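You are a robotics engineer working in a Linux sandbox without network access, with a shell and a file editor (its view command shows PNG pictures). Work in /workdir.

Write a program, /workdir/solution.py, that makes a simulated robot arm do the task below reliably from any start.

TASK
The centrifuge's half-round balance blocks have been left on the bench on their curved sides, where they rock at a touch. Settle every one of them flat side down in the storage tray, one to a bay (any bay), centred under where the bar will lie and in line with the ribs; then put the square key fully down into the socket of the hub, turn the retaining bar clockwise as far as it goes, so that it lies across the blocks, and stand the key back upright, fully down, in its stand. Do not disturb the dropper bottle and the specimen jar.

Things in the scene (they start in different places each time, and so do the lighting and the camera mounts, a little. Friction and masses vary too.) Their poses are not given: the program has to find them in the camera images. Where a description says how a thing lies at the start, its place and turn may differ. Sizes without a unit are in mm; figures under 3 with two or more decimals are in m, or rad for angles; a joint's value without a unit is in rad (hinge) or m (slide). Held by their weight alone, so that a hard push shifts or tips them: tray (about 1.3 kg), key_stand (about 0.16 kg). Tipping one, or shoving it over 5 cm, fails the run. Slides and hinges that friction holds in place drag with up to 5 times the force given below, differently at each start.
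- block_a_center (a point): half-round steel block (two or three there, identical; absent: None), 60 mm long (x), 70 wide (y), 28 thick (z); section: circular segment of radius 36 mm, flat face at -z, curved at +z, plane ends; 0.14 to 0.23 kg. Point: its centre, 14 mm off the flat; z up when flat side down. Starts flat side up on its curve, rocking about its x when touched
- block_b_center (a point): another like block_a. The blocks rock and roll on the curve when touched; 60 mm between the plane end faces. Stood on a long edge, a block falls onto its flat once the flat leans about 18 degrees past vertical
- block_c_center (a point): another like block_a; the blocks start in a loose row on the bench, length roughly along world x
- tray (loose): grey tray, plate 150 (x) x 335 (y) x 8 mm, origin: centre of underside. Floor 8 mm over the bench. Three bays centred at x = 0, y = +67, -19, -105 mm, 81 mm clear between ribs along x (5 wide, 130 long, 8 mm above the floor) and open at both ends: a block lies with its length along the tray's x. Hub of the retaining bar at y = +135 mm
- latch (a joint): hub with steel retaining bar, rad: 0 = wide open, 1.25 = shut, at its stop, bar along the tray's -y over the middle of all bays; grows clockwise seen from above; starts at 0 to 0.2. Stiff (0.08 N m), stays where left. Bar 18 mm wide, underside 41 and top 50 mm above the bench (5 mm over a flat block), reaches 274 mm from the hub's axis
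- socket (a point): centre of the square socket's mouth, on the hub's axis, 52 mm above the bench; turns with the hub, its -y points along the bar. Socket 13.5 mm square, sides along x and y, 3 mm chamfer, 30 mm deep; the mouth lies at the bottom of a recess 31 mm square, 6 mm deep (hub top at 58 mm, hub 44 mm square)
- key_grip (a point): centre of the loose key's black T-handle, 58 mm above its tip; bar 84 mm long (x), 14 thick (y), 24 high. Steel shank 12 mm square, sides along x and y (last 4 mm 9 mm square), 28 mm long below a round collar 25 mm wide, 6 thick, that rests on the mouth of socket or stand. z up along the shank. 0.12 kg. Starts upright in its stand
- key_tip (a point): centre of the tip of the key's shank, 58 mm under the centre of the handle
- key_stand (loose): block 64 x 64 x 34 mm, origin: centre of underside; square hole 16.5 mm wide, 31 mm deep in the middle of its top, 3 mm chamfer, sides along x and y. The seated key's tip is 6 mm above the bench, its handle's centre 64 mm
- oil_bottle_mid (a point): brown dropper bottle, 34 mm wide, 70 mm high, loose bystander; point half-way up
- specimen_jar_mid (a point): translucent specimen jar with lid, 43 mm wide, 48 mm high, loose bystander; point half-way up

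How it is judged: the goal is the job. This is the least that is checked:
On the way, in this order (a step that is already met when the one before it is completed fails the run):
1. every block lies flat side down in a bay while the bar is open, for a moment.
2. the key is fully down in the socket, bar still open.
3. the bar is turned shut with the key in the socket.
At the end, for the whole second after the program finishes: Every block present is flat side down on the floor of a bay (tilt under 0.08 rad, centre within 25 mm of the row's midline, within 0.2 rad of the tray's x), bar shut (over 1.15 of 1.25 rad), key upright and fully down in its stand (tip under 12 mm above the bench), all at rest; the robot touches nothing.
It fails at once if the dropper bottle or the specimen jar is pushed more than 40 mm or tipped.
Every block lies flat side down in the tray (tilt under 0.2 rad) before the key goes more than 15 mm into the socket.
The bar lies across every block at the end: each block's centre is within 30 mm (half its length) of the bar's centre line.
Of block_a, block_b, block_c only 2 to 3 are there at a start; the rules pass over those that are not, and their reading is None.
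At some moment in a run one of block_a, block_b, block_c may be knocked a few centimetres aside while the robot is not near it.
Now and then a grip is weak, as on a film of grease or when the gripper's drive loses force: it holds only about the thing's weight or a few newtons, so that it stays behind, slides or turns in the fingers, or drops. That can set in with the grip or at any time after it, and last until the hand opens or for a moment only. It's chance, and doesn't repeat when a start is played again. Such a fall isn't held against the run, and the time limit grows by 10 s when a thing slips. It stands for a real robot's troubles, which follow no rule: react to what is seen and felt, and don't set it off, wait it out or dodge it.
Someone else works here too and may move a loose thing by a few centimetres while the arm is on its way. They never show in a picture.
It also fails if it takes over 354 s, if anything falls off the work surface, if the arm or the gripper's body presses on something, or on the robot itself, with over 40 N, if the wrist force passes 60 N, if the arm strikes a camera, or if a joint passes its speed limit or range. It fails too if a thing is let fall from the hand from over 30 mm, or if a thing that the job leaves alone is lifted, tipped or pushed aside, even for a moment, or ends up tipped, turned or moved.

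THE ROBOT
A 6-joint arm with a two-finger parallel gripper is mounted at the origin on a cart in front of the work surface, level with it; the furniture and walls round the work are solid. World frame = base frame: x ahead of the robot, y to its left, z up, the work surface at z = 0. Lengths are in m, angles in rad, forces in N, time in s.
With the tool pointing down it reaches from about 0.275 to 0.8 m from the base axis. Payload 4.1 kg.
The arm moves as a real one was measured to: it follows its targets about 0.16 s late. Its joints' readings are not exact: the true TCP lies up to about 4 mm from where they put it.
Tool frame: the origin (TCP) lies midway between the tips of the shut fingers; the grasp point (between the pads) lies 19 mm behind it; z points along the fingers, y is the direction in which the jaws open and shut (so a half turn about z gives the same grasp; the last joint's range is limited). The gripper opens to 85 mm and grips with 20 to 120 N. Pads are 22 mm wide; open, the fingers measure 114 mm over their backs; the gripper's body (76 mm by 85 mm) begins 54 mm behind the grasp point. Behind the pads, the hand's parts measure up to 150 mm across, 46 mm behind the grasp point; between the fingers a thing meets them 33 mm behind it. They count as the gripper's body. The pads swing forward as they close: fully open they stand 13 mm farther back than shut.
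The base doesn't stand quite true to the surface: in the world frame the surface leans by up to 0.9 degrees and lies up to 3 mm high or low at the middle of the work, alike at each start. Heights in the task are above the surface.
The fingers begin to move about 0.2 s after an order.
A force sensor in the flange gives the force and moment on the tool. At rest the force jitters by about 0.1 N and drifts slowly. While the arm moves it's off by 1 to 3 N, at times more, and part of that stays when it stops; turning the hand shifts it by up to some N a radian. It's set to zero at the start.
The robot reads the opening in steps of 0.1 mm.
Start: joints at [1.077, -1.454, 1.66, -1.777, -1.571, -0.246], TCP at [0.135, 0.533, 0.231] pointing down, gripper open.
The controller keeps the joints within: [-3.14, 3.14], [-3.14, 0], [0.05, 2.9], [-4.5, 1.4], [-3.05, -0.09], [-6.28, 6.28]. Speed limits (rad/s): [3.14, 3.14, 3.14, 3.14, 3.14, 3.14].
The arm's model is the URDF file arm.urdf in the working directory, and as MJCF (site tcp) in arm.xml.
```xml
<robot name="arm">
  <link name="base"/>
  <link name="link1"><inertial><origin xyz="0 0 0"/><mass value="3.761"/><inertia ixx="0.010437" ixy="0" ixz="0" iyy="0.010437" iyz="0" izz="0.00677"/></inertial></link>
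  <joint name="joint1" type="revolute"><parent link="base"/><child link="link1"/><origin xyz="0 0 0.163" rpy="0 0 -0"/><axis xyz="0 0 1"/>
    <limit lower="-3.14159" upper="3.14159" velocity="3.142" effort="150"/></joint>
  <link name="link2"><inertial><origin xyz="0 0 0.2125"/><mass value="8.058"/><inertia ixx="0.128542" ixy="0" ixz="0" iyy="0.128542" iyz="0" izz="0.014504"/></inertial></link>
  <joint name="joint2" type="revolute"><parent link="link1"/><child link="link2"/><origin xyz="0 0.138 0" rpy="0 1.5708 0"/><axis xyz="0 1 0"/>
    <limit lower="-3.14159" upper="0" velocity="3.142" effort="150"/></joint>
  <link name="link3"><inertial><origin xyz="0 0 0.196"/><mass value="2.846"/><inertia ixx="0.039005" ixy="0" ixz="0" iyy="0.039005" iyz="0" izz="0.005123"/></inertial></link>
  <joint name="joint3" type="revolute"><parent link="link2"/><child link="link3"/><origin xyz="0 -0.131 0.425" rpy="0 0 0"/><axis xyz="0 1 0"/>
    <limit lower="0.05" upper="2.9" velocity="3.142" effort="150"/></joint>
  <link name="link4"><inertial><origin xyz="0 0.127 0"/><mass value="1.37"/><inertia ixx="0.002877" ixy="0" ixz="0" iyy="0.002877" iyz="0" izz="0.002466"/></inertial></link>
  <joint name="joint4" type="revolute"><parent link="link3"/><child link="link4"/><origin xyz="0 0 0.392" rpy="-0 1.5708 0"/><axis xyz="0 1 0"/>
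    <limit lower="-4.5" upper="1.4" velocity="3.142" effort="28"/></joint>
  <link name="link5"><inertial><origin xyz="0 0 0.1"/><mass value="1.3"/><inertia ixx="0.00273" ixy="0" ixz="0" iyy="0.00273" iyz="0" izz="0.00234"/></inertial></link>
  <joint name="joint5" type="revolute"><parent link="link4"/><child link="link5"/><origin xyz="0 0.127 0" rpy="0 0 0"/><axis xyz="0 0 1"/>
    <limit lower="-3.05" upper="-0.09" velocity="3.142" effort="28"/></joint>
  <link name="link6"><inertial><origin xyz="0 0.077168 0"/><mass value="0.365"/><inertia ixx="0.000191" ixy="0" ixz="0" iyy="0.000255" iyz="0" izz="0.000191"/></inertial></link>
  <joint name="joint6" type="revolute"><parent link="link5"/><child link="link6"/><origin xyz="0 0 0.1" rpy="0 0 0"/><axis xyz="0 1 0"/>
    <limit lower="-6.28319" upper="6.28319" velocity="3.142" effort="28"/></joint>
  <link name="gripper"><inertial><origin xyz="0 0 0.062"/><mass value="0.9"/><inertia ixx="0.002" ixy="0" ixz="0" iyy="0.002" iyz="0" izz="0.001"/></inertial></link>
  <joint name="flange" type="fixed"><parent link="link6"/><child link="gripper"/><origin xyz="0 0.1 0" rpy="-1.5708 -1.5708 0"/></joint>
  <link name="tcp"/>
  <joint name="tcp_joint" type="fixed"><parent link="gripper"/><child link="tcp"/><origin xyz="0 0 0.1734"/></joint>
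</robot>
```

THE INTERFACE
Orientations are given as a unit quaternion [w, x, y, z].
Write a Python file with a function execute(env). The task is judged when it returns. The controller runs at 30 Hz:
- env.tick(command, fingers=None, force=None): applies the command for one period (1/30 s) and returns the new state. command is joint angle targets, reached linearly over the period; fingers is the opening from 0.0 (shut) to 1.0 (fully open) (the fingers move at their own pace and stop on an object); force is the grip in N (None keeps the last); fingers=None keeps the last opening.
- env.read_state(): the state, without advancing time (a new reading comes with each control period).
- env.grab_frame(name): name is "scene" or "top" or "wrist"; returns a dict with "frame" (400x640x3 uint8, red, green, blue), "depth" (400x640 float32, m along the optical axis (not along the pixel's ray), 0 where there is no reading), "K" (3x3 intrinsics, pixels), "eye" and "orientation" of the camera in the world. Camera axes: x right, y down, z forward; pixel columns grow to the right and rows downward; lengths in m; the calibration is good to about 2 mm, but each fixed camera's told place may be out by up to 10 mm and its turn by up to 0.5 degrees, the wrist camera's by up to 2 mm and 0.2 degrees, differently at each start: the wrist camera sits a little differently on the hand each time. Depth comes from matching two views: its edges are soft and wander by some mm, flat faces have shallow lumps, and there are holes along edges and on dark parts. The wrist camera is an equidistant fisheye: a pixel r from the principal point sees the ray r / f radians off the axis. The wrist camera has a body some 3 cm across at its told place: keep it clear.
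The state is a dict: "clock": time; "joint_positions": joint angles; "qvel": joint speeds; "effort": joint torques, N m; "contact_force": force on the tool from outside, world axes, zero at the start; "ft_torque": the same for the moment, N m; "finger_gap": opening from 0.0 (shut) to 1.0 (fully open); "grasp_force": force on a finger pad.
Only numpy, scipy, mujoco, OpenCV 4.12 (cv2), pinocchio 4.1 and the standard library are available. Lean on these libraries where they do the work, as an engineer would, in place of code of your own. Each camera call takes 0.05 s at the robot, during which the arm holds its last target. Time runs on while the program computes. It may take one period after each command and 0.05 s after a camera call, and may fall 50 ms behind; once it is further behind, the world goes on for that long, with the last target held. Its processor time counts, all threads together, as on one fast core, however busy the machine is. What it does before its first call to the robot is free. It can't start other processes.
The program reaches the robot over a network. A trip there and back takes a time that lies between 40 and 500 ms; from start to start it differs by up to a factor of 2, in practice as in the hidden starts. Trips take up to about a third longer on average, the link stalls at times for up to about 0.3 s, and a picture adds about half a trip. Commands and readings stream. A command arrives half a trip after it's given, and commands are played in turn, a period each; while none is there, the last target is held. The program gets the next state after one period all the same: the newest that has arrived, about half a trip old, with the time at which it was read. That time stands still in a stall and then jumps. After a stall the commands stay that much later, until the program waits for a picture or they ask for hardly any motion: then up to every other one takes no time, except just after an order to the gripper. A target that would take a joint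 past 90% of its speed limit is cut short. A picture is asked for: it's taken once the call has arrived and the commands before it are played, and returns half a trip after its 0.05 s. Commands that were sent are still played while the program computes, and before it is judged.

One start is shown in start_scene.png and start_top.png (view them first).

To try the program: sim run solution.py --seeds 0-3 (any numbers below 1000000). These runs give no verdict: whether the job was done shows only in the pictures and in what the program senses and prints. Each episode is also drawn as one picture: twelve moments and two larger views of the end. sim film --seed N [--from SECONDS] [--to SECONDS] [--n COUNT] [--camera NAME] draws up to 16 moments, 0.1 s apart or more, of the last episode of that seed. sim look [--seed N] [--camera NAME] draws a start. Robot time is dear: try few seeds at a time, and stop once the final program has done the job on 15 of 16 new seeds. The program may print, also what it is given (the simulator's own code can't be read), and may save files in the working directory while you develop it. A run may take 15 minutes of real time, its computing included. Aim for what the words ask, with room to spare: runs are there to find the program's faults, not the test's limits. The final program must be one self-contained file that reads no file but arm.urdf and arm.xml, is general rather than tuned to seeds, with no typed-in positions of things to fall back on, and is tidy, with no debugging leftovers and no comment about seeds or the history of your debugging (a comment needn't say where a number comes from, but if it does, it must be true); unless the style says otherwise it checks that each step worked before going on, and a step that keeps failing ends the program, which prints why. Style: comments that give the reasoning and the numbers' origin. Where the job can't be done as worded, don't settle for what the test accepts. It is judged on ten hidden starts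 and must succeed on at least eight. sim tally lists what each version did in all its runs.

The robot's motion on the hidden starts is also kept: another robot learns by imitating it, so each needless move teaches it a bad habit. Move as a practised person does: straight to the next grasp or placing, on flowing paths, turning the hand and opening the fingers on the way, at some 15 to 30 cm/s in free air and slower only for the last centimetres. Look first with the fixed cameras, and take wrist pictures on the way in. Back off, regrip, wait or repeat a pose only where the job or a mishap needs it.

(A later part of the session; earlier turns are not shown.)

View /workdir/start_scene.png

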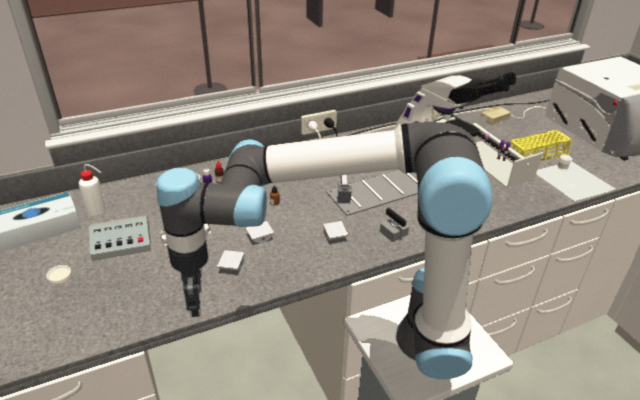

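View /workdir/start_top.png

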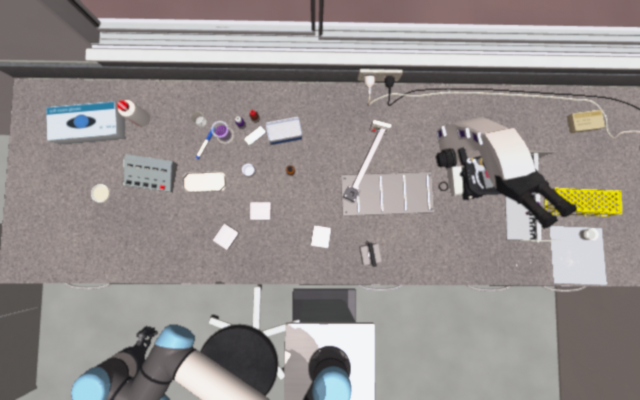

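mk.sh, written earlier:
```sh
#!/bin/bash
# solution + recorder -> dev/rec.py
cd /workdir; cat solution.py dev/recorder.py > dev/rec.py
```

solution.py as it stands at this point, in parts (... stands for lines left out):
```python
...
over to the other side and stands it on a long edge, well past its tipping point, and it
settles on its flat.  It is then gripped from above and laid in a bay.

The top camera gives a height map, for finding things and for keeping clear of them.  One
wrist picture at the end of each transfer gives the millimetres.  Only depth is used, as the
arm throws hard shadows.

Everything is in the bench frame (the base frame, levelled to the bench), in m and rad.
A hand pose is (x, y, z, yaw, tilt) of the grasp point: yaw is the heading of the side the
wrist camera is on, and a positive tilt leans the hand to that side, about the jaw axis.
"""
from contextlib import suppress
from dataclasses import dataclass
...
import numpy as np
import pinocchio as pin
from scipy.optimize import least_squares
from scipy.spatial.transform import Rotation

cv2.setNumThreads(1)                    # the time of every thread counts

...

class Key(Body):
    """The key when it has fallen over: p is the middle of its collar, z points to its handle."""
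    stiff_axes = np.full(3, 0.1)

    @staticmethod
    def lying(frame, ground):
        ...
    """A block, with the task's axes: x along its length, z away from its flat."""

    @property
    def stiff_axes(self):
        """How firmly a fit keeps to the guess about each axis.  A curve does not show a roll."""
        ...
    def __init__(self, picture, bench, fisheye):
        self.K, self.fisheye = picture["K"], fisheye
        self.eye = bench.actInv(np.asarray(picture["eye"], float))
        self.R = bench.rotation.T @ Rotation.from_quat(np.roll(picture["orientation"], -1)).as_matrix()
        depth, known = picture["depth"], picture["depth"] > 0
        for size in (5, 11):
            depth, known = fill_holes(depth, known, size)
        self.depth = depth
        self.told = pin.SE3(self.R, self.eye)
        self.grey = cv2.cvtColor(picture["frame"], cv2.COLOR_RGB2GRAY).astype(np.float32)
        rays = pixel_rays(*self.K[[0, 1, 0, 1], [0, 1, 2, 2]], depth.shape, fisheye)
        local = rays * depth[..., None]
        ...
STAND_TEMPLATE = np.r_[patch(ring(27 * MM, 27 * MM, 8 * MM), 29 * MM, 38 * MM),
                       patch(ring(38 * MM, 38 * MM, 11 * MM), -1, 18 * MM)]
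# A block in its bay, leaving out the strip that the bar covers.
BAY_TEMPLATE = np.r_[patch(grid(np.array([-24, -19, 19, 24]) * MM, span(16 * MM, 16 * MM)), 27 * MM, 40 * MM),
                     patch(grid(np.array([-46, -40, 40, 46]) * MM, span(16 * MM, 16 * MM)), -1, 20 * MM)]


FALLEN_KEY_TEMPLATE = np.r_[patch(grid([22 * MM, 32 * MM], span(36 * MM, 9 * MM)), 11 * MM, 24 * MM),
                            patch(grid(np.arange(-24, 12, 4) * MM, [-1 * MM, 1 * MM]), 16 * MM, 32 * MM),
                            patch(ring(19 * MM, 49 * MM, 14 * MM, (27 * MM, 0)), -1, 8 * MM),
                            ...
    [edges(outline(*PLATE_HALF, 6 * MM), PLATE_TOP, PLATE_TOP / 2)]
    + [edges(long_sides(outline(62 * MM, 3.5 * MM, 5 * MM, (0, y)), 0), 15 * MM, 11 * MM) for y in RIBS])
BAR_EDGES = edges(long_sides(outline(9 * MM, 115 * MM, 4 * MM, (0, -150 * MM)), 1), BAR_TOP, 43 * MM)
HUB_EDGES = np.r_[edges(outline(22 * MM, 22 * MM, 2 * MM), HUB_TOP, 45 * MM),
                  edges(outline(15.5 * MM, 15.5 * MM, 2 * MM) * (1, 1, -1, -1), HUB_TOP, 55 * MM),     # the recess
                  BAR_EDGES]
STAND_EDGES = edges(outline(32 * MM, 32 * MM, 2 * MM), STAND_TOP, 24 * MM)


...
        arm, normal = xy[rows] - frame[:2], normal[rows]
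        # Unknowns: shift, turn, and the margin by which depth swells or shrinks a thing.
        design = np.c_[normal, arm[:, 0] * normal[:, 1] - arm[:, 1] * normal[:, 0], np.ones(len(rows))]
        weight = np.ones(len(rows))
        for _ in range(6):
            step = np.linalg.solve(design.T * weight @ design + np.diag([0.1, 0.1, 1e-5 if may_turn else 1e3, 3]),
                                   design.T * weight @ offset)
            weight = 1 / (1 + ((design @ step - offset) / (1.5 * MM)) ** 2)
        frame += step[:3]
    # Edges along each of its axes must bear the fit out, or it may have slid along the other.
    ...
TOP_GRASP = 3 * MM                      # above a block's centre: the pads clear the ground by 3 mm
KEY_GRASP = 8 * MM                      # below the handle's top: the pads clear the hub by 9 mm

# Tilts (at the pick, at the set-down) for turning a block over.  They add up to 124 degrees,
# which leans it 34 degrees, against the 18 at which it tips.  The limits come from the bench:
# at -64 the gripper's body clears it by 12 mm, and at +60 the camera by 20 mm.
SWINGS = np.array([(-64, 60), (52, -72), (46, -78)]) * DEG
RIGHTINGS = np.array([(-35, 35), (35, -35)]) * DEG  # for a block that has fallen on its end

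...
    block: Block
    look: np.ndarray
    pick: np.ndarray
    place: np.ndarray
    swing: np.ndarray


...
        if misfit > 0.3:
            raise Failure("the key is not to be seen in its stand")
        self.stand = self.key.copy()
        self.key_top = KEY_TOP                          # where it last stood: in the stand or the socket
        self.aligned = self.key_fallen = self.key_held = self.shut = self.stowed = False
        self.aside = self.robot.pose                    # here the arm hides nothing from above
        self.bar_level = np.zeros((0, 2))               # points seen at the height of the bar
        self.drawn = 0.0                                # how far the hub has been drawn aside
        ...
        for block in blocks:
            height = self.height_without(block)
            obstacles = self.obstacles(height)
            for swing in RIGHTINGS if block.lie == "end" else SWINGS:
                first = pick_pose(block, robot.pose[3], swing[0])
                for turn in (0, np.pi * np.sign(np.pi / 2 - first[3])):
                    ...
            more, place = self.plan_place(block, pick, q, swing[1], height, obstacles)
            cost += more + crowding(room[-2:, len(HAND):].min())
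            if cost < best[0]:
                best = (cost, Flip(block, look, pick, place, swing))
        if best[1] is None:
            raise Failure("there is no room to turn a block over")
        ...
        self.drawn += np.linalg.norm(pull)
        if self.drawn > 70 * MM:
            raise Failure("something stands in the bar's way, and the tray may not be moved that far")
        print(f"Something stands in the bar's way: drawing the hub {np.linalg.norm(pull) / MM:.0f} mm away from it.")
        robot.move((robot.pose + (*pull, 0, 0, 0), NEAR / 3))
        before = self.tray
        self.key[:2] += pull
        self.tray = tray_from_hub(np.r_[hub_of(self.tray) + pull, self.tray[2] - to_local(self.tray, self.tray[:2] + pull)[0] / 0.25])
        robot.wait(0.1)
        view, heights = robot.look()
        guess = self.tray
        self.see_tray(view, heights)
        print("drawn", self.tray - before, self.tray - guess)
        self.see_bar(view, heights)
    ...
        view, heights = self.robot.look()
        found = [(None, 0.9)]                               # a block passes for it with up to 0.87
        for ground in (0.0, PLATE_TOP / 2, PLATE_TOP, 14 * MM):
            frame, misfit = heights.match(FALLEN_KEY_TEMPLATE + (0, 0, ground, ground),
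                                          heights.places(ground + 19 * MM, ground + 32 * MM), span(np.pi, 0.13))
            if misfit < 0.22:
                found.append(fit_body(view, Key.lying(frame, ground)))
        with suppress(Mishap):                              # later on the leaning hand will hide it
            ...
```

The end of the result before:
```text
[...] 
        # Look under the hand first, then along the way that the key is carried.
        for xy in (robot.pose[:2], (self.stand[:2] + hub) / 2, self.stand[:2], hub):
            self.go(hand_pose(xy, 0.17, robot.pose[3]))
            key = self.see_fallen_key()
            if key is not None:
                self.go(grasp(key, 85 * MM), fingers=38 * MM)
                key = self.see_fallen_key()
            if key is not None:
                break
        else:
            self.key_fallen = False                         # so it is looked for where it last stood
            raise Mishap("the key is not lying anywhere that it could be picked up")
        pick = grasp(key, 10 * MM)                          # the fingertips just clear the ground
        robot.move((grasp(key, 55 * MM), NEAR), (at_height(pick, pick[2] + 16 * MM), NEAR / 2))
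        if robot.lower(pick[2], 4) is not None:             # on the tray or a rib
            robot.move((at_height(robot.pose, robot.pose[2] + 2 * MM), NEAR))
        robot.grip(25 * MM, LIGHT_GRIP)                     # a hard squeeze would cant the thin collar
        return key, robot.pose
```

```bash
cd /workdir && sed -n 1272,1326p solution.py; echo ......; sed -n 1600,1731p solution.py
```

```text
        place[:3] = np.r_[self.bay(bay), PLATE_TOP + BLOCK_THICK / 2 + 0.5 * MM] - held.carried(now, place).p
        robot.approach(place, HOVER - 2 * MM)               # the hub's corner passes within 4 mm

        # The fingers take 0.3 s to let go, which is time for a picture from above.
        robot.start_opening(78 * MM)
        more = len(self.bays) + 1 < self.count
        top = self.survey() if more else None
        robot.await_opening(70 * MM)
        view, heights = robot.look()
        self.see_tray(view, heights)
        block, share = fit_body(view, held.carried(now, place), between_fingers=True)
        print("laid", to_local(self.tray, block.p[:2]) - (0, bay), block.p[2], wrap(block.yaw - self.tray[2] - np.pi / 2, np.pi), share)
        self.paint(self.map.height, block, 0, PLATE_TOP + BLOCK_THICK)
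        if share < 0.6 or self.bay_of(block) != bay:
            raise Mishap("the block does not sit right in its bay")
        self.bays.add(bay)
        if more:
            self.loose = self.loose_blocks(top)

    def straighten(self, block):
        """Put a block that has been knocked under the shut bar back in the middle of its bay."""
        robot, (x, y) = self.robot, to_local(self.tray, block.p[:2])
        bay = min(BAYS, key=lambda middle: abs(middle - y))
        if abs(y - bay) > 15 * MM or abs(x) > 100 * MM:
            raise Failure("a block has left its bay with the bar shut")
        if abs(x) < 13 * MM:                                # both end faces are clear of the bar
            grasp = hand_pose(block.p, block.p[2] + TOP_GRASP, nearest(block.yaw, robot.pose[3], np.pi))
            robot.approach(grasp, HOVER - 5 * MM)
            robot.grip(BLOCK_LENGTH, LIGHT_GRIP)
            robot.move((hand_pose(self.bay(bay), grasp[2] + 0.5 * MM,
                                  nearest(self.tray[2] + np.pi / 2, grasp[3], np.pi)), NEAR / 3))
            robot.start_opening(78 * MM)
            robot.await_opening(70 * MM)
        else:
            # Push its outer end with the sides of both fingers, which also squares it.
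            side, yaw = np.sign(x), nearest(self.tray[2], robot.pose[3], np.pi)
            touch = side * (BLOCK_LENGTH / 2 + 11 * MM)
            start, end, clear = (hand_pose(to_bench(self.tray, (touch + more, y)), 32 * MM, yaw)
                                 for more in (x + side * 12 * MM, 0, side * 10 * MM))
            self.go(at_height(start, HOVER), fingers=24 * MM)
            robot.move((start, NEAR), (at_height(start, start[2] - 1 * MM), NEAR), (end, NEAR / 4))
            robot.move((clear, NEAR))
        self.note(Block.resting("flat", np.r_[self.bay(bay), self.tray[2]], PLATE_TOP))

    def bay_of(self, block):
        """The bay in which a block lies flat, centred and straight, if any."""
        x, y = to_local(self.tray, block.p[:2])
        bay = min(BAYS, key=lambda middle: abs(middle - y))
        # The ribs leave 5.5 mm to either side; with an edge on one, its middle is 4 mm high.
        good = (block.lie == "flat" and abs(x) < 8 * MM and abs(y - bay) < 6.5 * MM
                and abs(block.p[2] - PLATE_TOP - BLOCK_THICK / 2) < 2 * MM
                and abs(wrap(block.yaw - self.tray[2] - np.pi / 2, np.pi)) < 0.08)
        return bay if good else None

    def settle_one(self):
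......

    def rescue_key(self):
        """Pick a fallen key up, swing it upright and let it slide into its stand."""
        robot, (key, pick) = self.robot, self.pick_fallen_key()
        self.map.height[np.linalg.norm(HeightMap.XY - self.stand[:2], axis=-1) < 55 * MM] = STAND_TOP

        def over_stand(held, at, yaw, tip_height):
            pose = hand_pose((0, 0), 0, yaw, at[4] - np.arctan2(held.R[:2, 2] @ heading(at[3]), held.R[2, 2]))
            upright = held.carried(at, pose)
            pose[:3] = np.r_[self.stand[:2], tip_height] - (upright.p - 31 * MM * upright.R[:, 2])
            return pose

        # Lean to the side of the stand that has room for the hand.
        obstacles, load, options = self.obstacles(self.map.height), spheres((0, 0, 11, 48)), []
        for turn in (0, np.pi / 2, -np.pi / 2, np.pi, -np.pi):
            hover = over_stand(key, pick, nearest(self.stand[2], pick[3], np.pi / 2) + turn, STAND_TOP + 30 * MM)
            legs, q, shortfall = self.route(robot.pose, robot.q, hover, obstacles, load, rise=0.11, descend=0.11)
            room = None if legs is None else self.room([hover - (0, 0, 40 * MM, 0, 0)], q, obstacles)[0]
            if room is not None:
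                options.append((crowding(room[0, 4:].min()) + crowding(SAFE - shortfall) + 0.1 * abs(turn), legs))
        if not options:
            raise Failure("there is no room to stand the fallen key up")
        robot.move(*min(options, key=lambda item: item[0])[1])
        robot.wait(0.3)
        held, share = fit_body(robot.look()[0], key.carried(pick, robot.pose))
        print("rescue", [o[0] for o in options], robot.pose, held.p - key.carried(pick, robot.pose).p, held.R[2], share)
        if share < 0.5:
            held = key.carried(pick, robot.pose)
        # The fingers are 12 mm up the shank, so it is let go 11 mm in and slides the last 17 mm.
        entered = over_stand(held, robot.pose, robot.pose[3], STAND_TOP - 11 * MM)
        robot.approach(at_height(entered, entered[2] + 15 * MM), entered[2] + 24 * MM, NEAR / 2)
        self.feel_into_hole(entered[2], lambda left: 3 * MM, 2.5 * MM)
        # The handle drops onto the fingers, which would drag key and stand along.  So tip them
        # steeply about its near edge, and it slides off as they draw back.
        robot.start_opening(33 * MM)
        robot.await_opening(30 * MM)
        ahead = np.r_[heading(robot.pose[3]), 0]
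        edge = np.r_[self.stand[:2], STAND_TOP + 33 * MM] - 7 * MM * ahead
        steep = robot.pose + (0, 0, 0, 0, 32 * DEG)
        steep[:3] = edge + hand_rotation(steep) @ hand_rotation(robot.pose).T @ (robot.pose[:3] - edge)
        robot.move((steep, NEAR), (steep - np.r_[40 * MM * ahead, 0, 0], NEAR / 2))
        self.key, self.key_top = np.r_[self.stand[:2], robot.pose[3] + np.pi / 2], KEY_TOP
        self.key_fallen = False

    # ------------------------------------------------------------------ the whole

    def regroup(self):
        """After a mishap: free the hand, raise it, and find out again where the blocks are."""
        robot = self.robot
        robot.wait(0.5)                                     # for late readings, and things to settle
        pinched = robot.gap > 3 * MM and robot.state["grasp_force"] > 1
        if self.key_held and robot.gap < 8 * MM:
            self.key_held = False
            self.key_fallen = np.linalg.norm(robot.pose[:2] - self.key[:2]) > 0.12  # else it may have stayed behind
        if not self.key_held:
            if pinched:
                hand = placed(HAND, robot.pose)
                robot.holding = None
                robot.lower(robot.pose[2] - np.min(hand[:, 2] - hand[:, 3]) + 8 * MM, 5)
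            width = min(robot.gap + 18 * MM, JAW_SPAN) if pinched else robot.gap
            robot.start_opening(width)
            robot.await_opening(width - 2 * MM)
        high = at_height(robot.pose, max(robot.pose[2], 0.15))
        robot.move((high, FAST), (hand_pose(high, high[2], high[3]), FAST))
        if len(self.bays) == self.count:
            return

        known, self.loose = self.loose, []
        from_above = self.loose_blocks(self.survey())
        view, heights = robot.look()
        for block in self.blocks_in(view, heights)[:self.count - len(self.bays)]:
            self.note(block)
        for attempt in ("here", "aside"):
            for block in from_above:
                if (len(self.loose) + len(self.bays) < self.count
                        and all(np.linalg.norm(block.p - other.p) > 45 * MM for other in self.loose)):
                    # One in a new place may lie any way up; taken as flat, it gets a look from above first.
                    if all(np.linalg.norm(block.p - old.p) > 25 * MM or old.lie == "flat" for old in known):
                        block = Block.resting("flat", np.r_[block.p[:2], block.yaw - np.pi / 2], block.lowest())
                    self.loose.append(block)
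            if len(self.loose) + len(self.bays) == self.count:
                return
            if attempt == "here":
                self.go(self.aside, KEY_SPHERES if self.key_held else NO_LOAD)
                from_above = self.loose_blocks(self.survey())
        raise Failure("a block cannot be found")

    def work(self):
        """Do whatever comes next, until nothing is left."""
        for _ in range(40):
            laid = len(self.bays) == self.count
            if self.key_held and (self.shut or not laid):
                self.stow_key()
            elif self.key_held and (self.key_top == KEY_TOP or self.robot.pose[2] > self.key_top):
                self.insert_key()
            elif self.key_held:
                self.turn_bar()
            elif self.key_fallen:
                self.rescue_key()
            elif not laid:
                self.settle_one()
            elif not (self.shut and self.stowed):
                self.take_key()
            else:
                self.inspect()
                if not self.loose:
                    return
        raise Failure("the same steps keep coming round")

    def run(self):
        for attempt in range(8):
            try:
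                if attempt:
                    self.regroup()
                return self.work()
            except Mishap as mishap:
                print(f"Mishap: {mishap}.")
        raise Failure("too many mishaps")


def crowding(room):
    """The cost of a clearance: none from SAFE up, and worth any detour as it goes to zero."""
    return 1.5 * (np.maximum(SAFE - room, 0) / SAFE) ** 2


def execute(env):
    arm = Arm()
    try:
        Job(env, arm).run()
        print("Done: the blocks lie in the tray, the bar is shut and the key is in its stand.")
    except (Failure, Mishap) as reason:
        print(f"Stopped: {reason}.")
```

```bash
cd /workdir && cp solution.py dev/solution_debug.py && cat > dev/tidy.py <<'EOF'
import re
s = open('solution.py').read()
out = []
for l in s.split('\n'):
    t = l.strip()
    if t.startswith('print(') and not t.startswith(('print(f"Something', 'print(f"Mishap', 'print("Done', 'print(f"Stopped')):
        continue
    if t.startswith('self.dbg'):
        continue
    out.append(l)
s = '\n'.join(out)
def r(a, b, n=1):
    global s
    assert s.count(a) == n, (s.count(a), a)
    s = s.replace(a, b)
r('''The top camera gives a height map, for finding things and for keeping clear of them.  One
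wrist picture at the end of each transfer gives the millimetres.  Only depth is used, as the
arm throws hard shadows.
''', '''The top camera gives a height map, for finding things and for keeping clear of them.  One
wrist picture at the end of each transfer gives the millimetres; of these only the depth is
used, as the arm throws hard shadows.

Each step is checked, by a picture or by feel.  One that went wrong raises a Mishap, after
which the bench is looked over and the work goes on from what is found there.  If something
stands in the bar's sweep, the tray is drawn clear of it by the seated key.
''')
r('''        before = self.tray
        self.key[:2] += pull
        self.tray = tray_from_hub(np.r_[hub_of(self.tray) + pull, self.tray[2] - to_local(self.tray, self.tray[:2] + pull)[0] / 0.25])
        robot.wait(0.1)
        view, heights = robot.look()
        guess = self.tray
''', '''        self.key[:2] += pull
        swivel = -(pull @ heading(self.tray[2])) / 0.25     # about a point near its far end
        self.tray = tray_from_hub(np.r_[hub_of(self.tray) + pull, self.tray[2] + swivel])
        robot.wait(0.1)
        view, heights = robot.look()
''')
r('''    place: np.ndarray
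    swing: np.ndarray
''', '''    place: np.ndarray
''')
r('Flip(block, look, pick, place, swing)', 'Flip(block, look, pick, place)')
r('''    stiff_axes = np.full(3, 0.1)
''', '''    turn_prior = np.full(3, 0.1)
''')
s = s.replace('stiff_axes', 'turn_prior')
r('''        self.R = bench.rotation.T @ Rotation.from_quat(np.roll(picture["orientation"], -1)).as_matrix()
''', '''        self.R = bench.rotation.T @ pin.Quaternion(*map(float, picture["orientation"])).normalized().matrix()
''')
r('from scipy.spatial.transform import Rotation\n', '')
r('''        self.depth = depth
        self.told''', '''        self.depth = depth
        self.hand = None                    # of a wrist view: the hand's pose, levelled alike
        self.told''')
r('''        self.key_top = KEY_TOP                          # where it last stood: in the stand or the socket
''', '''        self.key_top = KEY_TOP                          # where it last stood: in the stand or the socket
        self.in_hand = None                             # how it is held, as fit_held_key gives it
''')
open('solution.py', 'w').write(s)
EOF
python3 dev/tidy.py && awk 'length>110{print FILENAME": "FNR": "length": "$0}' solution.py; python3 -m pyflakes solution.py; python3 - <<'EOF'
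import re,ast
s=open('/workdir/solution.py').read()
t=ast.parse(s)
names=set()
for n in ast.walk(t):
    if isinstance(n,(ast.FunctionDef,ast.ClassDef)): names.add(n.name)
    if isinstance(n,ast.Name) and isinstance(n.ctx,ast.Store): names.add(n.id)
    if isinstance(n,ast.Attribute) and isinstance(n.ctx,ast.Store): names.add(n.attr)
print([n for n in names if len(re.findall(r'\b'+n+r'\b',s))<2])
for f in ast.walk(t):
    if isinstance(f,ast.FunctionDef):
        st={n.id for n in ast.walk(f) if isinstance(n,ast.Name) and isinstance(n.ctx,ast.Store)}|{a.arg for a in f.args.args}
        ld={n.id for n in ast.walk(f) if isinstance(n,ast.Name) and isinstance(n.ctx,ast.Load)}
        u=st-ld-{'_','self'}
        if u: print(f.name,u)
import pinocchio as pin, numpy as np
from scipy.spatial.transform import Rotation
q=np.array([.3,.5,-.2,.7]);print(np.abs(pin.Quaternion(*map(float,q)).normalized().matrix()-Rotation.from_quat(np.roll(q,-1)).as_matrix()).max())
EOF
```

```text
solution.py: 427: 115:                   edges(outline(15.5 * MM, 15.5 * MM, 2 * MM) * (1, 1, -1, -1), HUB_TOP, 55 * MM),     # the recess
solution.py: 464: 114:             step = np.linalg.solve(design.T * weight @ design + np.diag([0.1, 0.1, 1e-5 if may_turn else 1e3, 3]),
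solution.py: 506: 116: TRAY_DRAWING = [(0, *PLATE_HALF, 0.4)] + [(y, 65 * MM, 3 * MM, 1) for y in RIBS] + [(HUB_Y, 20 * MM, 20 * MM, -0.2)]
solution.py: 539: 111:     slope, top = least_squares(lambda line: (np.polyval(line, x) - z) / MM, [0, np.median(z)], loss="cauchy").x
solution.py: 824: 111:                 for pose in np.linspace(self.pose, at_height(self.pose, reached + push[2] / STIFFNESS), 4)[1:]:
solution.py: 849: 116:             if still and self.gap < start - 2 * MM and (self.state["grasp_force"] > 1 or self.gap < width + 2 * MM):
solution.py: 943: 114:     centres = grid([-14 * MM, 14 * MM], [-19 * MM, 19 * MM]) @ block.R[:, :2].T + block.p - 4 * MM * block.R[:, 2]
solution.py: 963: 122:         self.key, misfit = self.map.match(key_template(KEY_TOP), self.map.places(60 * MM, 82 * MM), span(np.pi / 2, 0.13))
solution.py: 1080: 121:                 self.loose.append(Block.resting("flat", np.r_[to_bench(self.tray, (shift, y)), self.tray[2]], PLATE_TOP))
solution.py: 1086: 117:         return Obstacles(np.where(on_tray(self.tray, HeightMap.XY, -6 * MM), np.fmax(height, 2 * PLATE_TOP), height))
solution.py: 1111: 114:             vias = [at_height(start, max(start[2], rise, cruise)), at_height(goal, max(goal[2], descend, cruise))]
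solution.py: 1128: 112:         legs, _, _ = self.route(robot.pose, robot.q, goal, self.obstacles(self.map.height), load, rise, descend)
solution.py: 1151: 115:                     cost = (crowding(room) + 0.15 * abs(pick[3] - robot.pose[3]) + 0.1 * (abs(swing[1]) > 75 * DEG)
solution.py: 1152: 112:                             + 0.1 * (swing[0] > 0) + 0.5 * np.linalg.norm(look_pose(pick)[:2] - robot.pose[:2]))
solution.py: 1173: 116:         bare = (np.abs(cv2.blur(np.nan_to_num(height, nan=1), (3, 3))) < 9 * MM) & ~on_tray(self.tray, HeightMap.XY)
solution.py: 1236: 116:         sideways = np.linalg.norm(look_pose(pick)[:2] - robot.pose[:2]) + 0.04 * np.abs(pick - robot.pose)[3:].sum()
solution.py: 1360: 111:         key, misfit = heights.match(key_template(top), around(self.key, 60 * MM, 4 * MM), yaw + span(1.5, 0.1))
solution.py: 1457: 117:         print(f"Something stands in the bar's way: drawing the hub {np.linalg.norm(pull) / MM:.0f} mm away from it.")
solution.py: 1487: 119:         robot.move((self.key_pose(axis, top, min(max(reached + 0.22, yaw), square - KEY_PLAY / 3) if reached < earliest
solution.py: 1500: 112:             away = self.tray[2] + self.bar_turn - np.pi / 2 - np.median(turn[distance < nearest_edge + 10 * MM])
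solution.py: 1541: 126:         hub, misfit = heights.match(HUB_TEMPLATE, around(hub_of(self.tray), 20 * MM, 4 * MM), self.tray[2] + span(0.04, 0.01))
solution.py: 1550: 112:                                           heights.places(ground + 19 * MM, ground + 32 * MM), span(np.pi, 0.13))
solution.py: 1600: 113:             hover = over_stand(key, pick, nearest(self.stand[2], pick[3], np.pi / 2) + turn, STAND_TOP + 30 * MM)
solution.py: 1601: 113:             legs, q, shortfall = self.route(robot.pose, robot.q, hover, obstacles, load, rise=0.11, descend=0.11)
solution.py: 1604: 114:                 options.append((crowding(room[0, 4:].min()) + crowding(SAFE - shortfall) + 0.1 * abs(turn), legs))
solution.py: 1637: 116:             self.key_fallen = np.linalg.norm(robot.pose[:2] - self.key[:2]) > 0.12  # else it may have stayed behind
solution.py: 1662: 112:                         block = Block.resting("flat", np.r_[block.p[:2], block.yaw - np.pi / 2], block.lowest())
['execute']
1.1102230246251565e-16
```

```bash
cd /workdir && cat > dev/tidy2.py <<'EOF'
s = open('solution.py').read()
def r(a, b, n=1):
    global s
    assert s.count(a) == n, (s.count(a), a)
    s = s.replace(a, b)
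r('''HUB_EDGES = np.r_[edges(outline(22 * MM, 22 * MM, 2 * MM), HUB_TOP, 45 * MM),
                  edges(outline(15.5 * MM, 15.5 * MM, 2 * MM) * (1, 1, -1, -1), HUB_TOP, 55 * MM),     # the recess
                  BAR_EDGES]
''','''RECESS_EDGES = edges(outline(15.5 * MM, 15.5 * MM, 2 * MM) * (1, 1, -1, -1), HUB_TOP, 55 * MM)
HUB_EDGES = np.r_[edges(outline(22 * MM, 22 * MM, 2 * MM), HUB_TOP, 45 * MM), RECESS_EDGES, BAR_EDGES]
''')
r('''        weight = np.ones(len(rows))
        for _ in range(6):
            step = np.linalg.solve(design.T * weight @ design + np.diag([0.1, 0.1, 1e-5 if may_turn else 1e3, 3]),
                                   design.T * weight @ offset)
''','''        weight, prior = np.ones(len(rows)), np.diag([0.1, 0.1, 1e-5 if may_turn else 1e3, 3])
        for _ in range(6):
            step = np.linalg.solve(design.T * weight @ design + prior, design.T * weight @ offset)
''')
r('''TRAY_DRAWING = [(0, *PLATE_HALF, 0.4)] + [(y, 65 * MM, 3 * MM, 1) for y in RIBS] + [(HUB_Y, 20 * MM, 20 * MM, -0.2)]
''','''TRAY_DRAWING = [(0, *PLATE_HALF, 0.4),
                *[(y, 65 * MM, 3 * MM, 1) for y in RIBS],
                (HUB_Y, 20 * MM, 20 * MM, -0.2)]
''')
r('''    slope, top = least_squares(lambda line: (np.polyval(line, x) - z) / MM, [0, np.median(z)], loss="cauchy").x
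''','''    slope, top = least_squares(lambda line: (np.polyval(line, x) - z) / MM, [0, np.median(z)],
                               loss="cauchy").x
''')
r('''                for pose in np.linspace(self.pose, at_height(self.pose, reached + push[2] / STIFFNESS), 4)[1:]:
''','''                unloaded = at_height(self.pose, reached + push[2] / STIFFNESS)
                for pose in np.linspace(self.pose, unloaded, 4)[1:]:
''')
r('''            if still and self.gap < start - 2 * MM and (self.state["grasp_force"] > 1 or self.gap < width + 2 * MM):
''','''            on_it = self.state["grasp_force"] > 1 or self.gap < width + 2 * MM
            if still and on_it and self.gap < start - 2 * MM:
''')
r('''    centres = grid([-14 * MM, 14 * MM], [-19 * MM, 19 * MM]) @ block.R[:, :2].T + block.p - 4 * MM * block.R[:, 2]
''','''    centres = np.c_[grid([-14, 14], [-19, 19]), np.full(4, -4)] * MM @ block.R.T + block.p
''')
r('''        self.key, misfit = self.map.match(key_template(KEY_TOP), self.map.places(60 * MM, 82 * MM), span(np.pi / 2, 0.13))
''','''        self.key, misfit = self.map.match(key_template(KEY_TOP), self.map.places(60 * MM, 82 * MM),
                                          span(np.pi / 2, 0.13))
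''')
r('''                self.loose.append(Block.resting("flat", np.r_[to_bench(self.tray, (shift, y)), self.tray[2]], PLATE_TOP))
''','''                frame = np.r_[to_bench(self.tray, (shift, y)), self.tray[2]]
                self.loose.append(Block.resting("flat", frame, PLATE_TOP))
''')
r('''        return Obstacles(np.where(on_tray(self.tray, HeightMap.XY, -6 * MM), np.fmax(height, 2 * PLATE_TOP), height))
''','''        ribbed = on_tray(self.tray, HeightMap.XY, -6 * MM)
        return Obstacles(np.where(ribbed, np.fmax(height, 2 * PLATE_TOP), height))
''')
r('''            vias = [at_height(start, max(start[2], rise, cruise)), at_height(goal, max(goal[2], descend, cruise))]
''','''            vias = [at_height(start, max(start[2], rise, cruise)),
                    at_height(goal, max(goal[2], descend, cruise))]
''')
r('''        robot = self.robot
        legs, _, _ = self.route(robot.pose, robot.q, goal, self.obstacles(self.map.height), load, rise, descend)
''','''        robot, obstacles = self.robot, self.obstacles(self.map.height)
        legs, _, _ = self.route(robot.pose, robot.q, goal, obstacles, load, rise, descend)
''')
r('''                    cost = (crowding(room) + 0.15 * abs(pick[3] - robot.pose[3]) + 0.1 * (abs(swing[1]) > 75 * DEG)
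                            + 0.1 * (swing[0] > 0) + 0.5 * np.linalg.norm(look_pose(pick)[:2] - robot.pose[:2]))
''','''                    way = np.linalg.norm(look_pose(pick)[:2] - robot.pose[:2])
                    cost = (crowding(room) + 0.5 * way + 0.15 * abs(pick[3] - robot.pose[3])
                            + 0.1 * (swing[0] > 0) + 0.1 * (abs(swing[1]) > 75 * DEG))  # these pass lower
''')
r('''        bare = (np.abs(cv2.blur(np.nan_to_num(height, nan=1), (3, 3))) < 9 * MM) & ~on_tray(self.tray, HeightMap.XY)
''','''        bare = np.abs(cv2.blur(np.nan_to_num(height, nan=1), (3, 3))) < 9 * MM
        bare &= ~on_tray(self.tray, HeightMap.XY)
''')
r('''        sideways = np.linalg.norm(look_pose(pick)[:2] - robot.pose[:2]) + 0.04 * np.abs(pick - robot.pose)[3:].sum()
''','''        change = look_pose(pick) - robot.pose
        sideways = np.linalg.norm(change[:2]) + 0.04 * np.abs(change[3:]).sum()
''')
r('''        key, misfit = heights.match(key_template(top), around(self.key, 60 * MM, 4 * MM), yaw + span(1.5, 0.1))
''','''        key, misfit = heights.match(key_template(top), around(self.key, 60 * MM, 4 * MM),
                                    yaw + span(1.5, 0.1))
''')
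r('''        print(f"Something stands in the bar's way: drawing the hub {np.linalg.norm(pull) / MM:.0f} mm away from it.")
''','''        print(f"Something stands in the bar's way: drawing the hub {np.linalg.norm(pull) / MM:.0f} mm away.")
''')
r('''        robot.move((self.key_pose(axis, top, min(max(reached + 0.22, yaw), square - KEY_PLAY / 3) if reached < earliest
                                  else reached + 0.25), NEAR))
''','''        free = min(max(reached + 0.22, yaw), square - KEY_PLAY / 3) if reached < earliest else reached + 0.25
        robot.move((self.key_pose(axis, top, free), NEAR))
''')
r('''            away = self.tray[2] + self.bar_turn - np.pi / 2 - np.median(turn[distance < nearest_edge + 10 * MM])
''','''            turn_to_it = np.median(turn[distance < nearest_edge + 10 * MM])
            away = self.tray[2] + self.bar_turn - np.pi / 2 - turn_to_it
''')
r('''        hub, misfit = heights.match(HUB_TEMPLATE, around(hub_of(self.tray), 20 * MM, 4 * MM), self.tray[2] + span(0.04, 0.01))
''','''        hub, misfit = heights.match(HUB_TEMPLATE, around(hub_of(self.tray), 20 * MM, 4 * MM),
                                    self.tray[2] + span(0.04, 0.01))
''')
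r('''            frame, misfit = heights.match(FALLEN_KEY_TEMPLATE + (0, 0, ground, ground),
                                          heights.places(ground + 19 * MM, ground + 32 * MM), span(np.pi, 0.13))
''','''            template = FALLEN_KEY_TEMPLATE + (0, 0, ground, ground)
            places = heights.places(ground + 19 * MM, ground + 32 * MM)
            frame, misfit = heights.match(template, places, span(np.pi, 0.13))
''')
r('''            hover = over_stand(key, pick, nearest(self.stand[2], pick[3], np.pi / 2) + turn, STAND_TOP + 30 * MM)
            legs, q, shortfall = self.route(robot.pose, robot.q, hover, obstacles, load, rise=0.11, descend=0.11)
''','''            yaw = nearest(self.stand[2], pick[3], np.pi / 2) + turn
            hover = over_stand(key, pick, yaw, STAND_TOP + 30 * MM)
            legs, q, shortfall = self.route(robot.pose, robot.q, hover, obstacles, load, 0.11, 0.11)
''')
r('''                options.append((crowding(room[0, 4:].min()) + crowding(SAFE - shortfall) + 0.1 * abs(turn), legs))
''','''                cost = crowding(room[0, 4:].min()) + crowding(SAFE - shortfall) + 0.1 * abs(turn)
                options.append((cost, legs))
''')
r('''            self.key_fallen = np.linalg.norm(robot.pose[:2] - self.key[:2]) > 0.12  # else it may have stayed behind
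''','''            # If it was lost close to where it stood, it may just have stayed behind.
            self.key_fallen = np.linalg.norm(robot.pose[:2] - self.key[:2]) > 0.12
''')
r('''                        block = Block.resting("flat", np.r_[block.p[:2], block.yaw - np.pi / 2], block.lowest())
''','''                        frame = np.r_[block.p[:2], block.yaw - np.pi / 2]
                        block = Block.resting("flat", frame, block.lowest())
''')
r('''BAY_TEMPLATE = np.r_[patch(grid(np.array([-24, -19, 19, 24]) * MM, span(16 * MM, 16 * MM)), 27 * MM, 40 * MM),
                     patch(grid(np.array([-46, -40, 40, 46]) * MM, span(16 * MM, 16 * MM)), -1, 20 * MM)]


FALLEN''','''BAY_TEMPLATE = np.r_[patch(grid([-24, -19, 19, 24], [-16, 0, 16]) * MM, 27 * MM, 40 * MM),
                     patch(grid([-46, -40, 40, 46], [-16, 0, 16]) * MM, -1, 20 * MM)]
FALLEN''')
r("+ 0.1 * (abs(swing[1]) > 75 * DEG))  # these pass lower","+ 0.1 * (abs(swing[1]) > 75 * DEG))  # the first swing is best")
r("""                    cost = (crowding(room) + 0.5 * way + 0.15 * abs(pick[3] - robot.pose[3])
                            + 0.1 * (swing[0] > 0) + 0.1 * (abs(swing[1]) > 75 * DEG))  # the first swing is best
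""","""                    cost = (crowding(room) + 0.5 * way + 0.15 * abs(pick[3] - robot.pose[3])
                            + 0.1 * rank)
""")
r("            for swing in RIGHTINGS if block.lie == \"end\" else SWINGS:","            for rank, swing in enumerate(RIGHTINGS if block.lie == \"end\" else SWINGS):")
r("""                    cost = (crowding(room) + 0.5 * way + 0.15 * abs(pick[3] - robot.pose[3])
                            + 0.1 * rank)
""","""                    cost = crowding(room) + 0.5 * way + 0.15 * abs(pick[3] - robot.pose[3]) + 0.1 * rank
""")
r("""# Tilts (at the pick, at the set-down) for turning a block over.  They add up to 124 degrees,
# which leans it 34 degrees, against the 18 at which it tips.  The limits come from the bench:
# at -64 the gripper's body clears it by 12 mm, and at +60 the camera by 20 mm.
""","""# Tilts (at the pick, at the set-down) for turning a block over, the best first.  They span 124
# degrees, which leans it 34 degrees, against the 18 at which it tips.  The limits come from the
# bench: at -64 the gripper's body clears it by 12 mm, and at +60 the camera by 20 mm.
""")
open('solution.py', 'w').write(s)
EOF
python3 dev/tidy2.py && awk 'length>110{print FNR": "length}' solution.py; cat dev/mk.sh; cat dev/recorder.py; time sim run solution.py --seeds 100-103
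```

```text
#!/bin/bash
# solution + recorder -> dev/rec.py
cd /workdir; cat solution.py dev/recorder.py > dev/rec.py

import pickle, traceback, builtins
np.set_printoptions(precision=4, suppress=True, linewidth=200)
_execute = execute
class _Env:
    def __init__(s, env): s.env=env; s.ticks=[]; s.frames=[]; s.t=0; s.events=[]
    def read_state(s):
        st=s.env.read_state(); s.events.append(('state',st)); return st
    def tick(s, q, fingers=None, force=None):
        st=s.env.tick(q, fingers=fingers, force=force); s.t=st['clock']; s.ticks.append((np.array(q),fingers,force,st)); s.events.append(('tick',st)); return st
    def grab_frame(s, n):
        f=s.env.grab_frame(n); f['name']=n; f['t']=s.t; f['tick']=len(s.ticks); s.frames.append(f); s.events.append(('frame',f)); return f
def execute(env):
    global print
    e=_Env(env)
    print=lambda *a: builtins.print('%.1f'%e.t,*[round(float(x),4) if isinstance(x,(float,np.floating)) else x for x in a])
    try: _execute(e)
    except Exception: builtins.print(traceback.format_exc())
    finally:
        name='%.6f'%[f for f in e.frames if f['name']=='top'][0]['eye'][0]
        pickle.dump((e.frames,e.ticks,e.events),open('dev/runs/%s.pkl'%name,'wb')); builtins.print('rec',name)
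seed 100: ran (172.81 s, 1.4 s of it while the program computed)
  peaks (forces smoothed over 0.04 s; joint_speed as a share of its limit): {'wrist_N': 28.8, 'joint_speed': 0.71}; upsets: ['block_c knocked at 17.8 s']
  printed:
    Stopped: the same steps keep coming round.
seed 101: ran (75.62 s, 0.53 s of it while the program computed)
  peaks (forces smoothed over 0.04 s; joint_speed as a share of its limit): {'wrist_N': 42.17, 'joint_speed': 0.67}; upsets: ['block_a knocked at 34.8 s']
  printed:
    Something stands in the bar's way: drawing the hub 16 mm away.
    Done: the blocks lie in the tray, the bar is shut and the key is in its stand.
seed 102: ran (66.48 s, 0.49 s of it while the program computed)
  peaks (forces smoothed over 0.04 s; joint_speed as a share of its limit): {'wrist_N': 33.44, 'joint_speed': 0.48}; upsets: ['tray was moved 26 mm at 11.8 s', 'block_b knocked at 16.6 s']
  printed:
    Done: the blocks lie in the tray, the bar is shut and the key is in its stand.
seed 103: ran (57.75 s, 0.5 s of it while the program computed)
  peaks (forces smoothed over 0.04 s; joint_speed as a share of its limit): {'wrist_N': 23.76, 'joint_speed': 0.5}; upsets: ['tray was moved 18 mm at 18.8 s', 'block_c knocked at 38.5 s']
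  printed:
    Mishap: the load slipped out of the fingers.
    Done: the blocks lie in the tray, the bar is shut and the key is in its stand.
seed 100 drawn, picture: /workdir/pics/film_46_100.png
seed 101 drawn, picture: /workdir/pics/film_46_101.png
seed 102 drawn, picture: /workdir/pics/film_46_102.png
seed 103 drawn, picture: /workdir/pics/film_46_103.png
4 run

real	4m5.432s
user	0m0.030s
sys	0m0.014s
```

View /workdir/pics/film_46_100.png

```bash
cd /workdir && cat dev/solution_debug.py dev/recorder.py > dev/rec.py && sed -i 's/range(40):/range(14):/' dev/rec.py && sim run dev/rec.py --seeds 100
```

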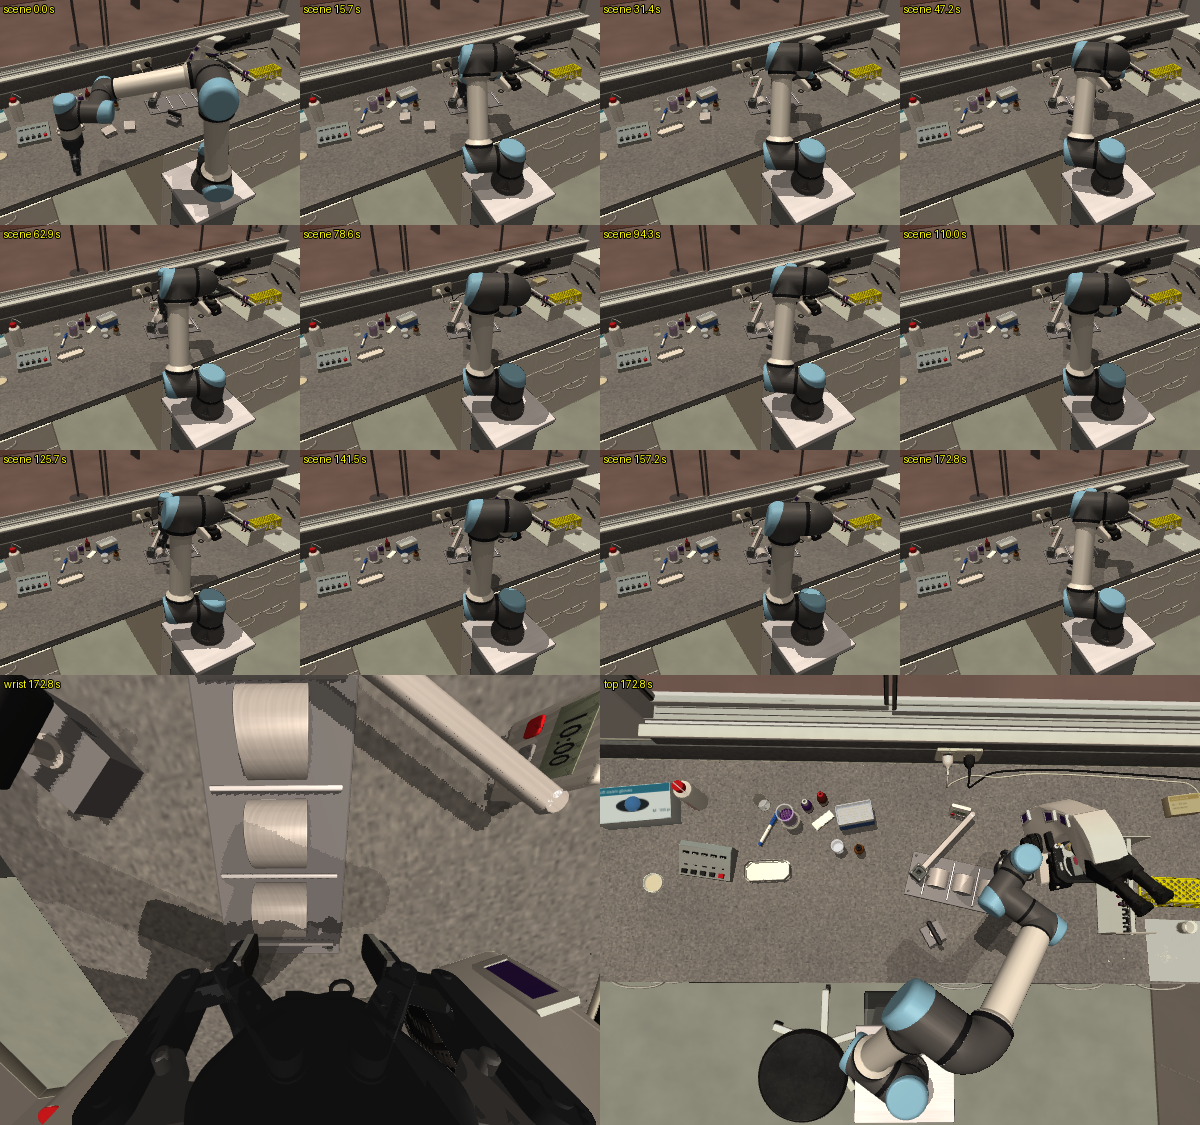

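```text
seed 100: ran (87.63 s, 1.04 s of it while the program computed)
  peaks (forces smoothed over 0.04 s; joint_speed as a share of its limit): {'wrist_N': 27.4, 'joint_speed': 0.71}; upsets: ['block_c knocked at 17.8 s']
  printed:
    0.0 plan 0.5395 [0.528  0.2945 0.023  1.7308 0.9076] [ 0.48    0.3067  0.0434  1.3381 -1.2566]
    2.8 seen curve [ 0.0027 -0.0013 -0.0003] -0.0339 [ 0.0093  0.0272 -0.9996]
    9.1 landed flat [ 0.001  -0.0039] 0.014 0.0159
    13.8 held [-0.0001  0.    ] -0.0001 0.9983
    15.7 laid [0.0005 0.0003] 0.022 -0.0056 1.0
    15.7 plan 0.5511 [ 0.5287  0.1576  0.023   2.7708 -1.117 ] [0.5416 0.1373 0.0434 2.7708 1.0472]
    18.1 seen curve [ 0.0001  0.0006 -0.    ] 0.0389 [ 0.0057  0.0313 -0.9995]
    24.8 landed flat [0.0091 0.0006] 0.014 0.0186
    29.2 held [-0.0001 -0.    ] 0.0004 1.0
    31.1 laid [0.0005 0.0003] 0.0221 -0.01 0.9984
    31.1 plan 0.7699 [0.6439 0.2607 0.023  2.7708 0.9076] [ 0.631   0.106   0.0434  2.3781 -1.2566]
    33.9 seen curve [-0.0024  0.004  -0.0003] 0.0054 [-0.0061 -0.0335 -0.9994]
    40.2 landed flat [0.0018 0.0002] 0.0139 0.0125
    45.0 held [-0.0001 -0.    ] 0.0006 1.0
    46.9 laid [0.0005 0.0002] 0.0221 -0.0056 1.0
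    48.7 key 0.0145 [ 0.002 -0.002  0.025]
    48.7 stand 0.1411 [0.   0.   0.05]
    52.2 in hand [-0.0004  0.0004 -0.0082] -0.0004
    52.2 bay 0.067 0.019 0.1292 0.375
    52.2 bay -0.105 0.031 0.225 0.3
    52.2 bay -0.019 -0.003 0.2 0.2
    53.6 in hand [-0.0007  0.0002 -0.0082] 0.0003
    53.6 stand 0.0375 [0.    0.    0.025]
    57.2 seated [-5.1842  3.32   16.9213] 0.0019
    58.4 stowed [0.0761 0.0761 0.076  0.0757 0.0758 0.0765 0.0759 0.076  0.076  0.0758 0.0759 0.0763 0.076 ]
    59.8 landed flat [0.0051 0.0033] 0.022 0.0143
    62.6 held [-0.001 -0.   ] -0.0 1.0
    64.6 laid [0.0002 0.0011] 0.0221 0.0066 1.0
    64.6 plan 2.6162 [ 0.6019 -0.25    0.0314  1.4108  0.8029] [ 0.4499 -0.2128  0.0434  1.4108 -1.3614]
    66.2 seen flat [-0.0034 -0.011  -0.0005] -0.0582 [-0.0039 -0.0002  1.    ]
    67.5 landed flat [ 0.0006 -0.0012] 0.022 -0.0573
    69.1 key 0.0145 [0.004 0.002 0.025]
    69.1 stand 0.1339 [-0.004 -0.002 -0.025]
    72.6 in hand [-0.0005  0.0002 -0.0082] 0.0016
    72.6 bay 0.067 -0.003 0.125 0.125
    72.6 bay -0.105 0.033 0.225 0.3
    72.6 bay -0.019 -0.004 0.2 0.2
    74.0 in hand [-0.0002  0.0003 -0.0083] -0.0019
    74.0 stand 0.0429 [ 0.    -0.002  0.025]
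    77.9 seated None 0.0
    79.0 stowed [0.0763 0.076  0.0762 0.076  0.0761 0.0761 0.0764 0.0764 0.0761 0.076  0.076  0.0758 0.0762]
    80.7 landed flat [-0.0312  0.0066] 0.022 -0.0009
    82.3 key 0.0194 [-0.002 -0.002 -0.05 ]
    82.3 stand 0.1464 [-0.002  0.002  0.   ]
    85.9 in hand [ 0.0003  0.0003 -0.0082] -0.0011
    85.9 bay 0.067 -0.003 0.125 0.125
    85.9 bay -0.105 0.035 0.225 0.3
    85.9 bay -0.019 -0.003 0.2 0.2
    85.9 Stopped: the same steps keep coming round.
    rec 0.398659
seed 100 drawn, picture: /workdir/pics/film_47_100.png
1 run
```

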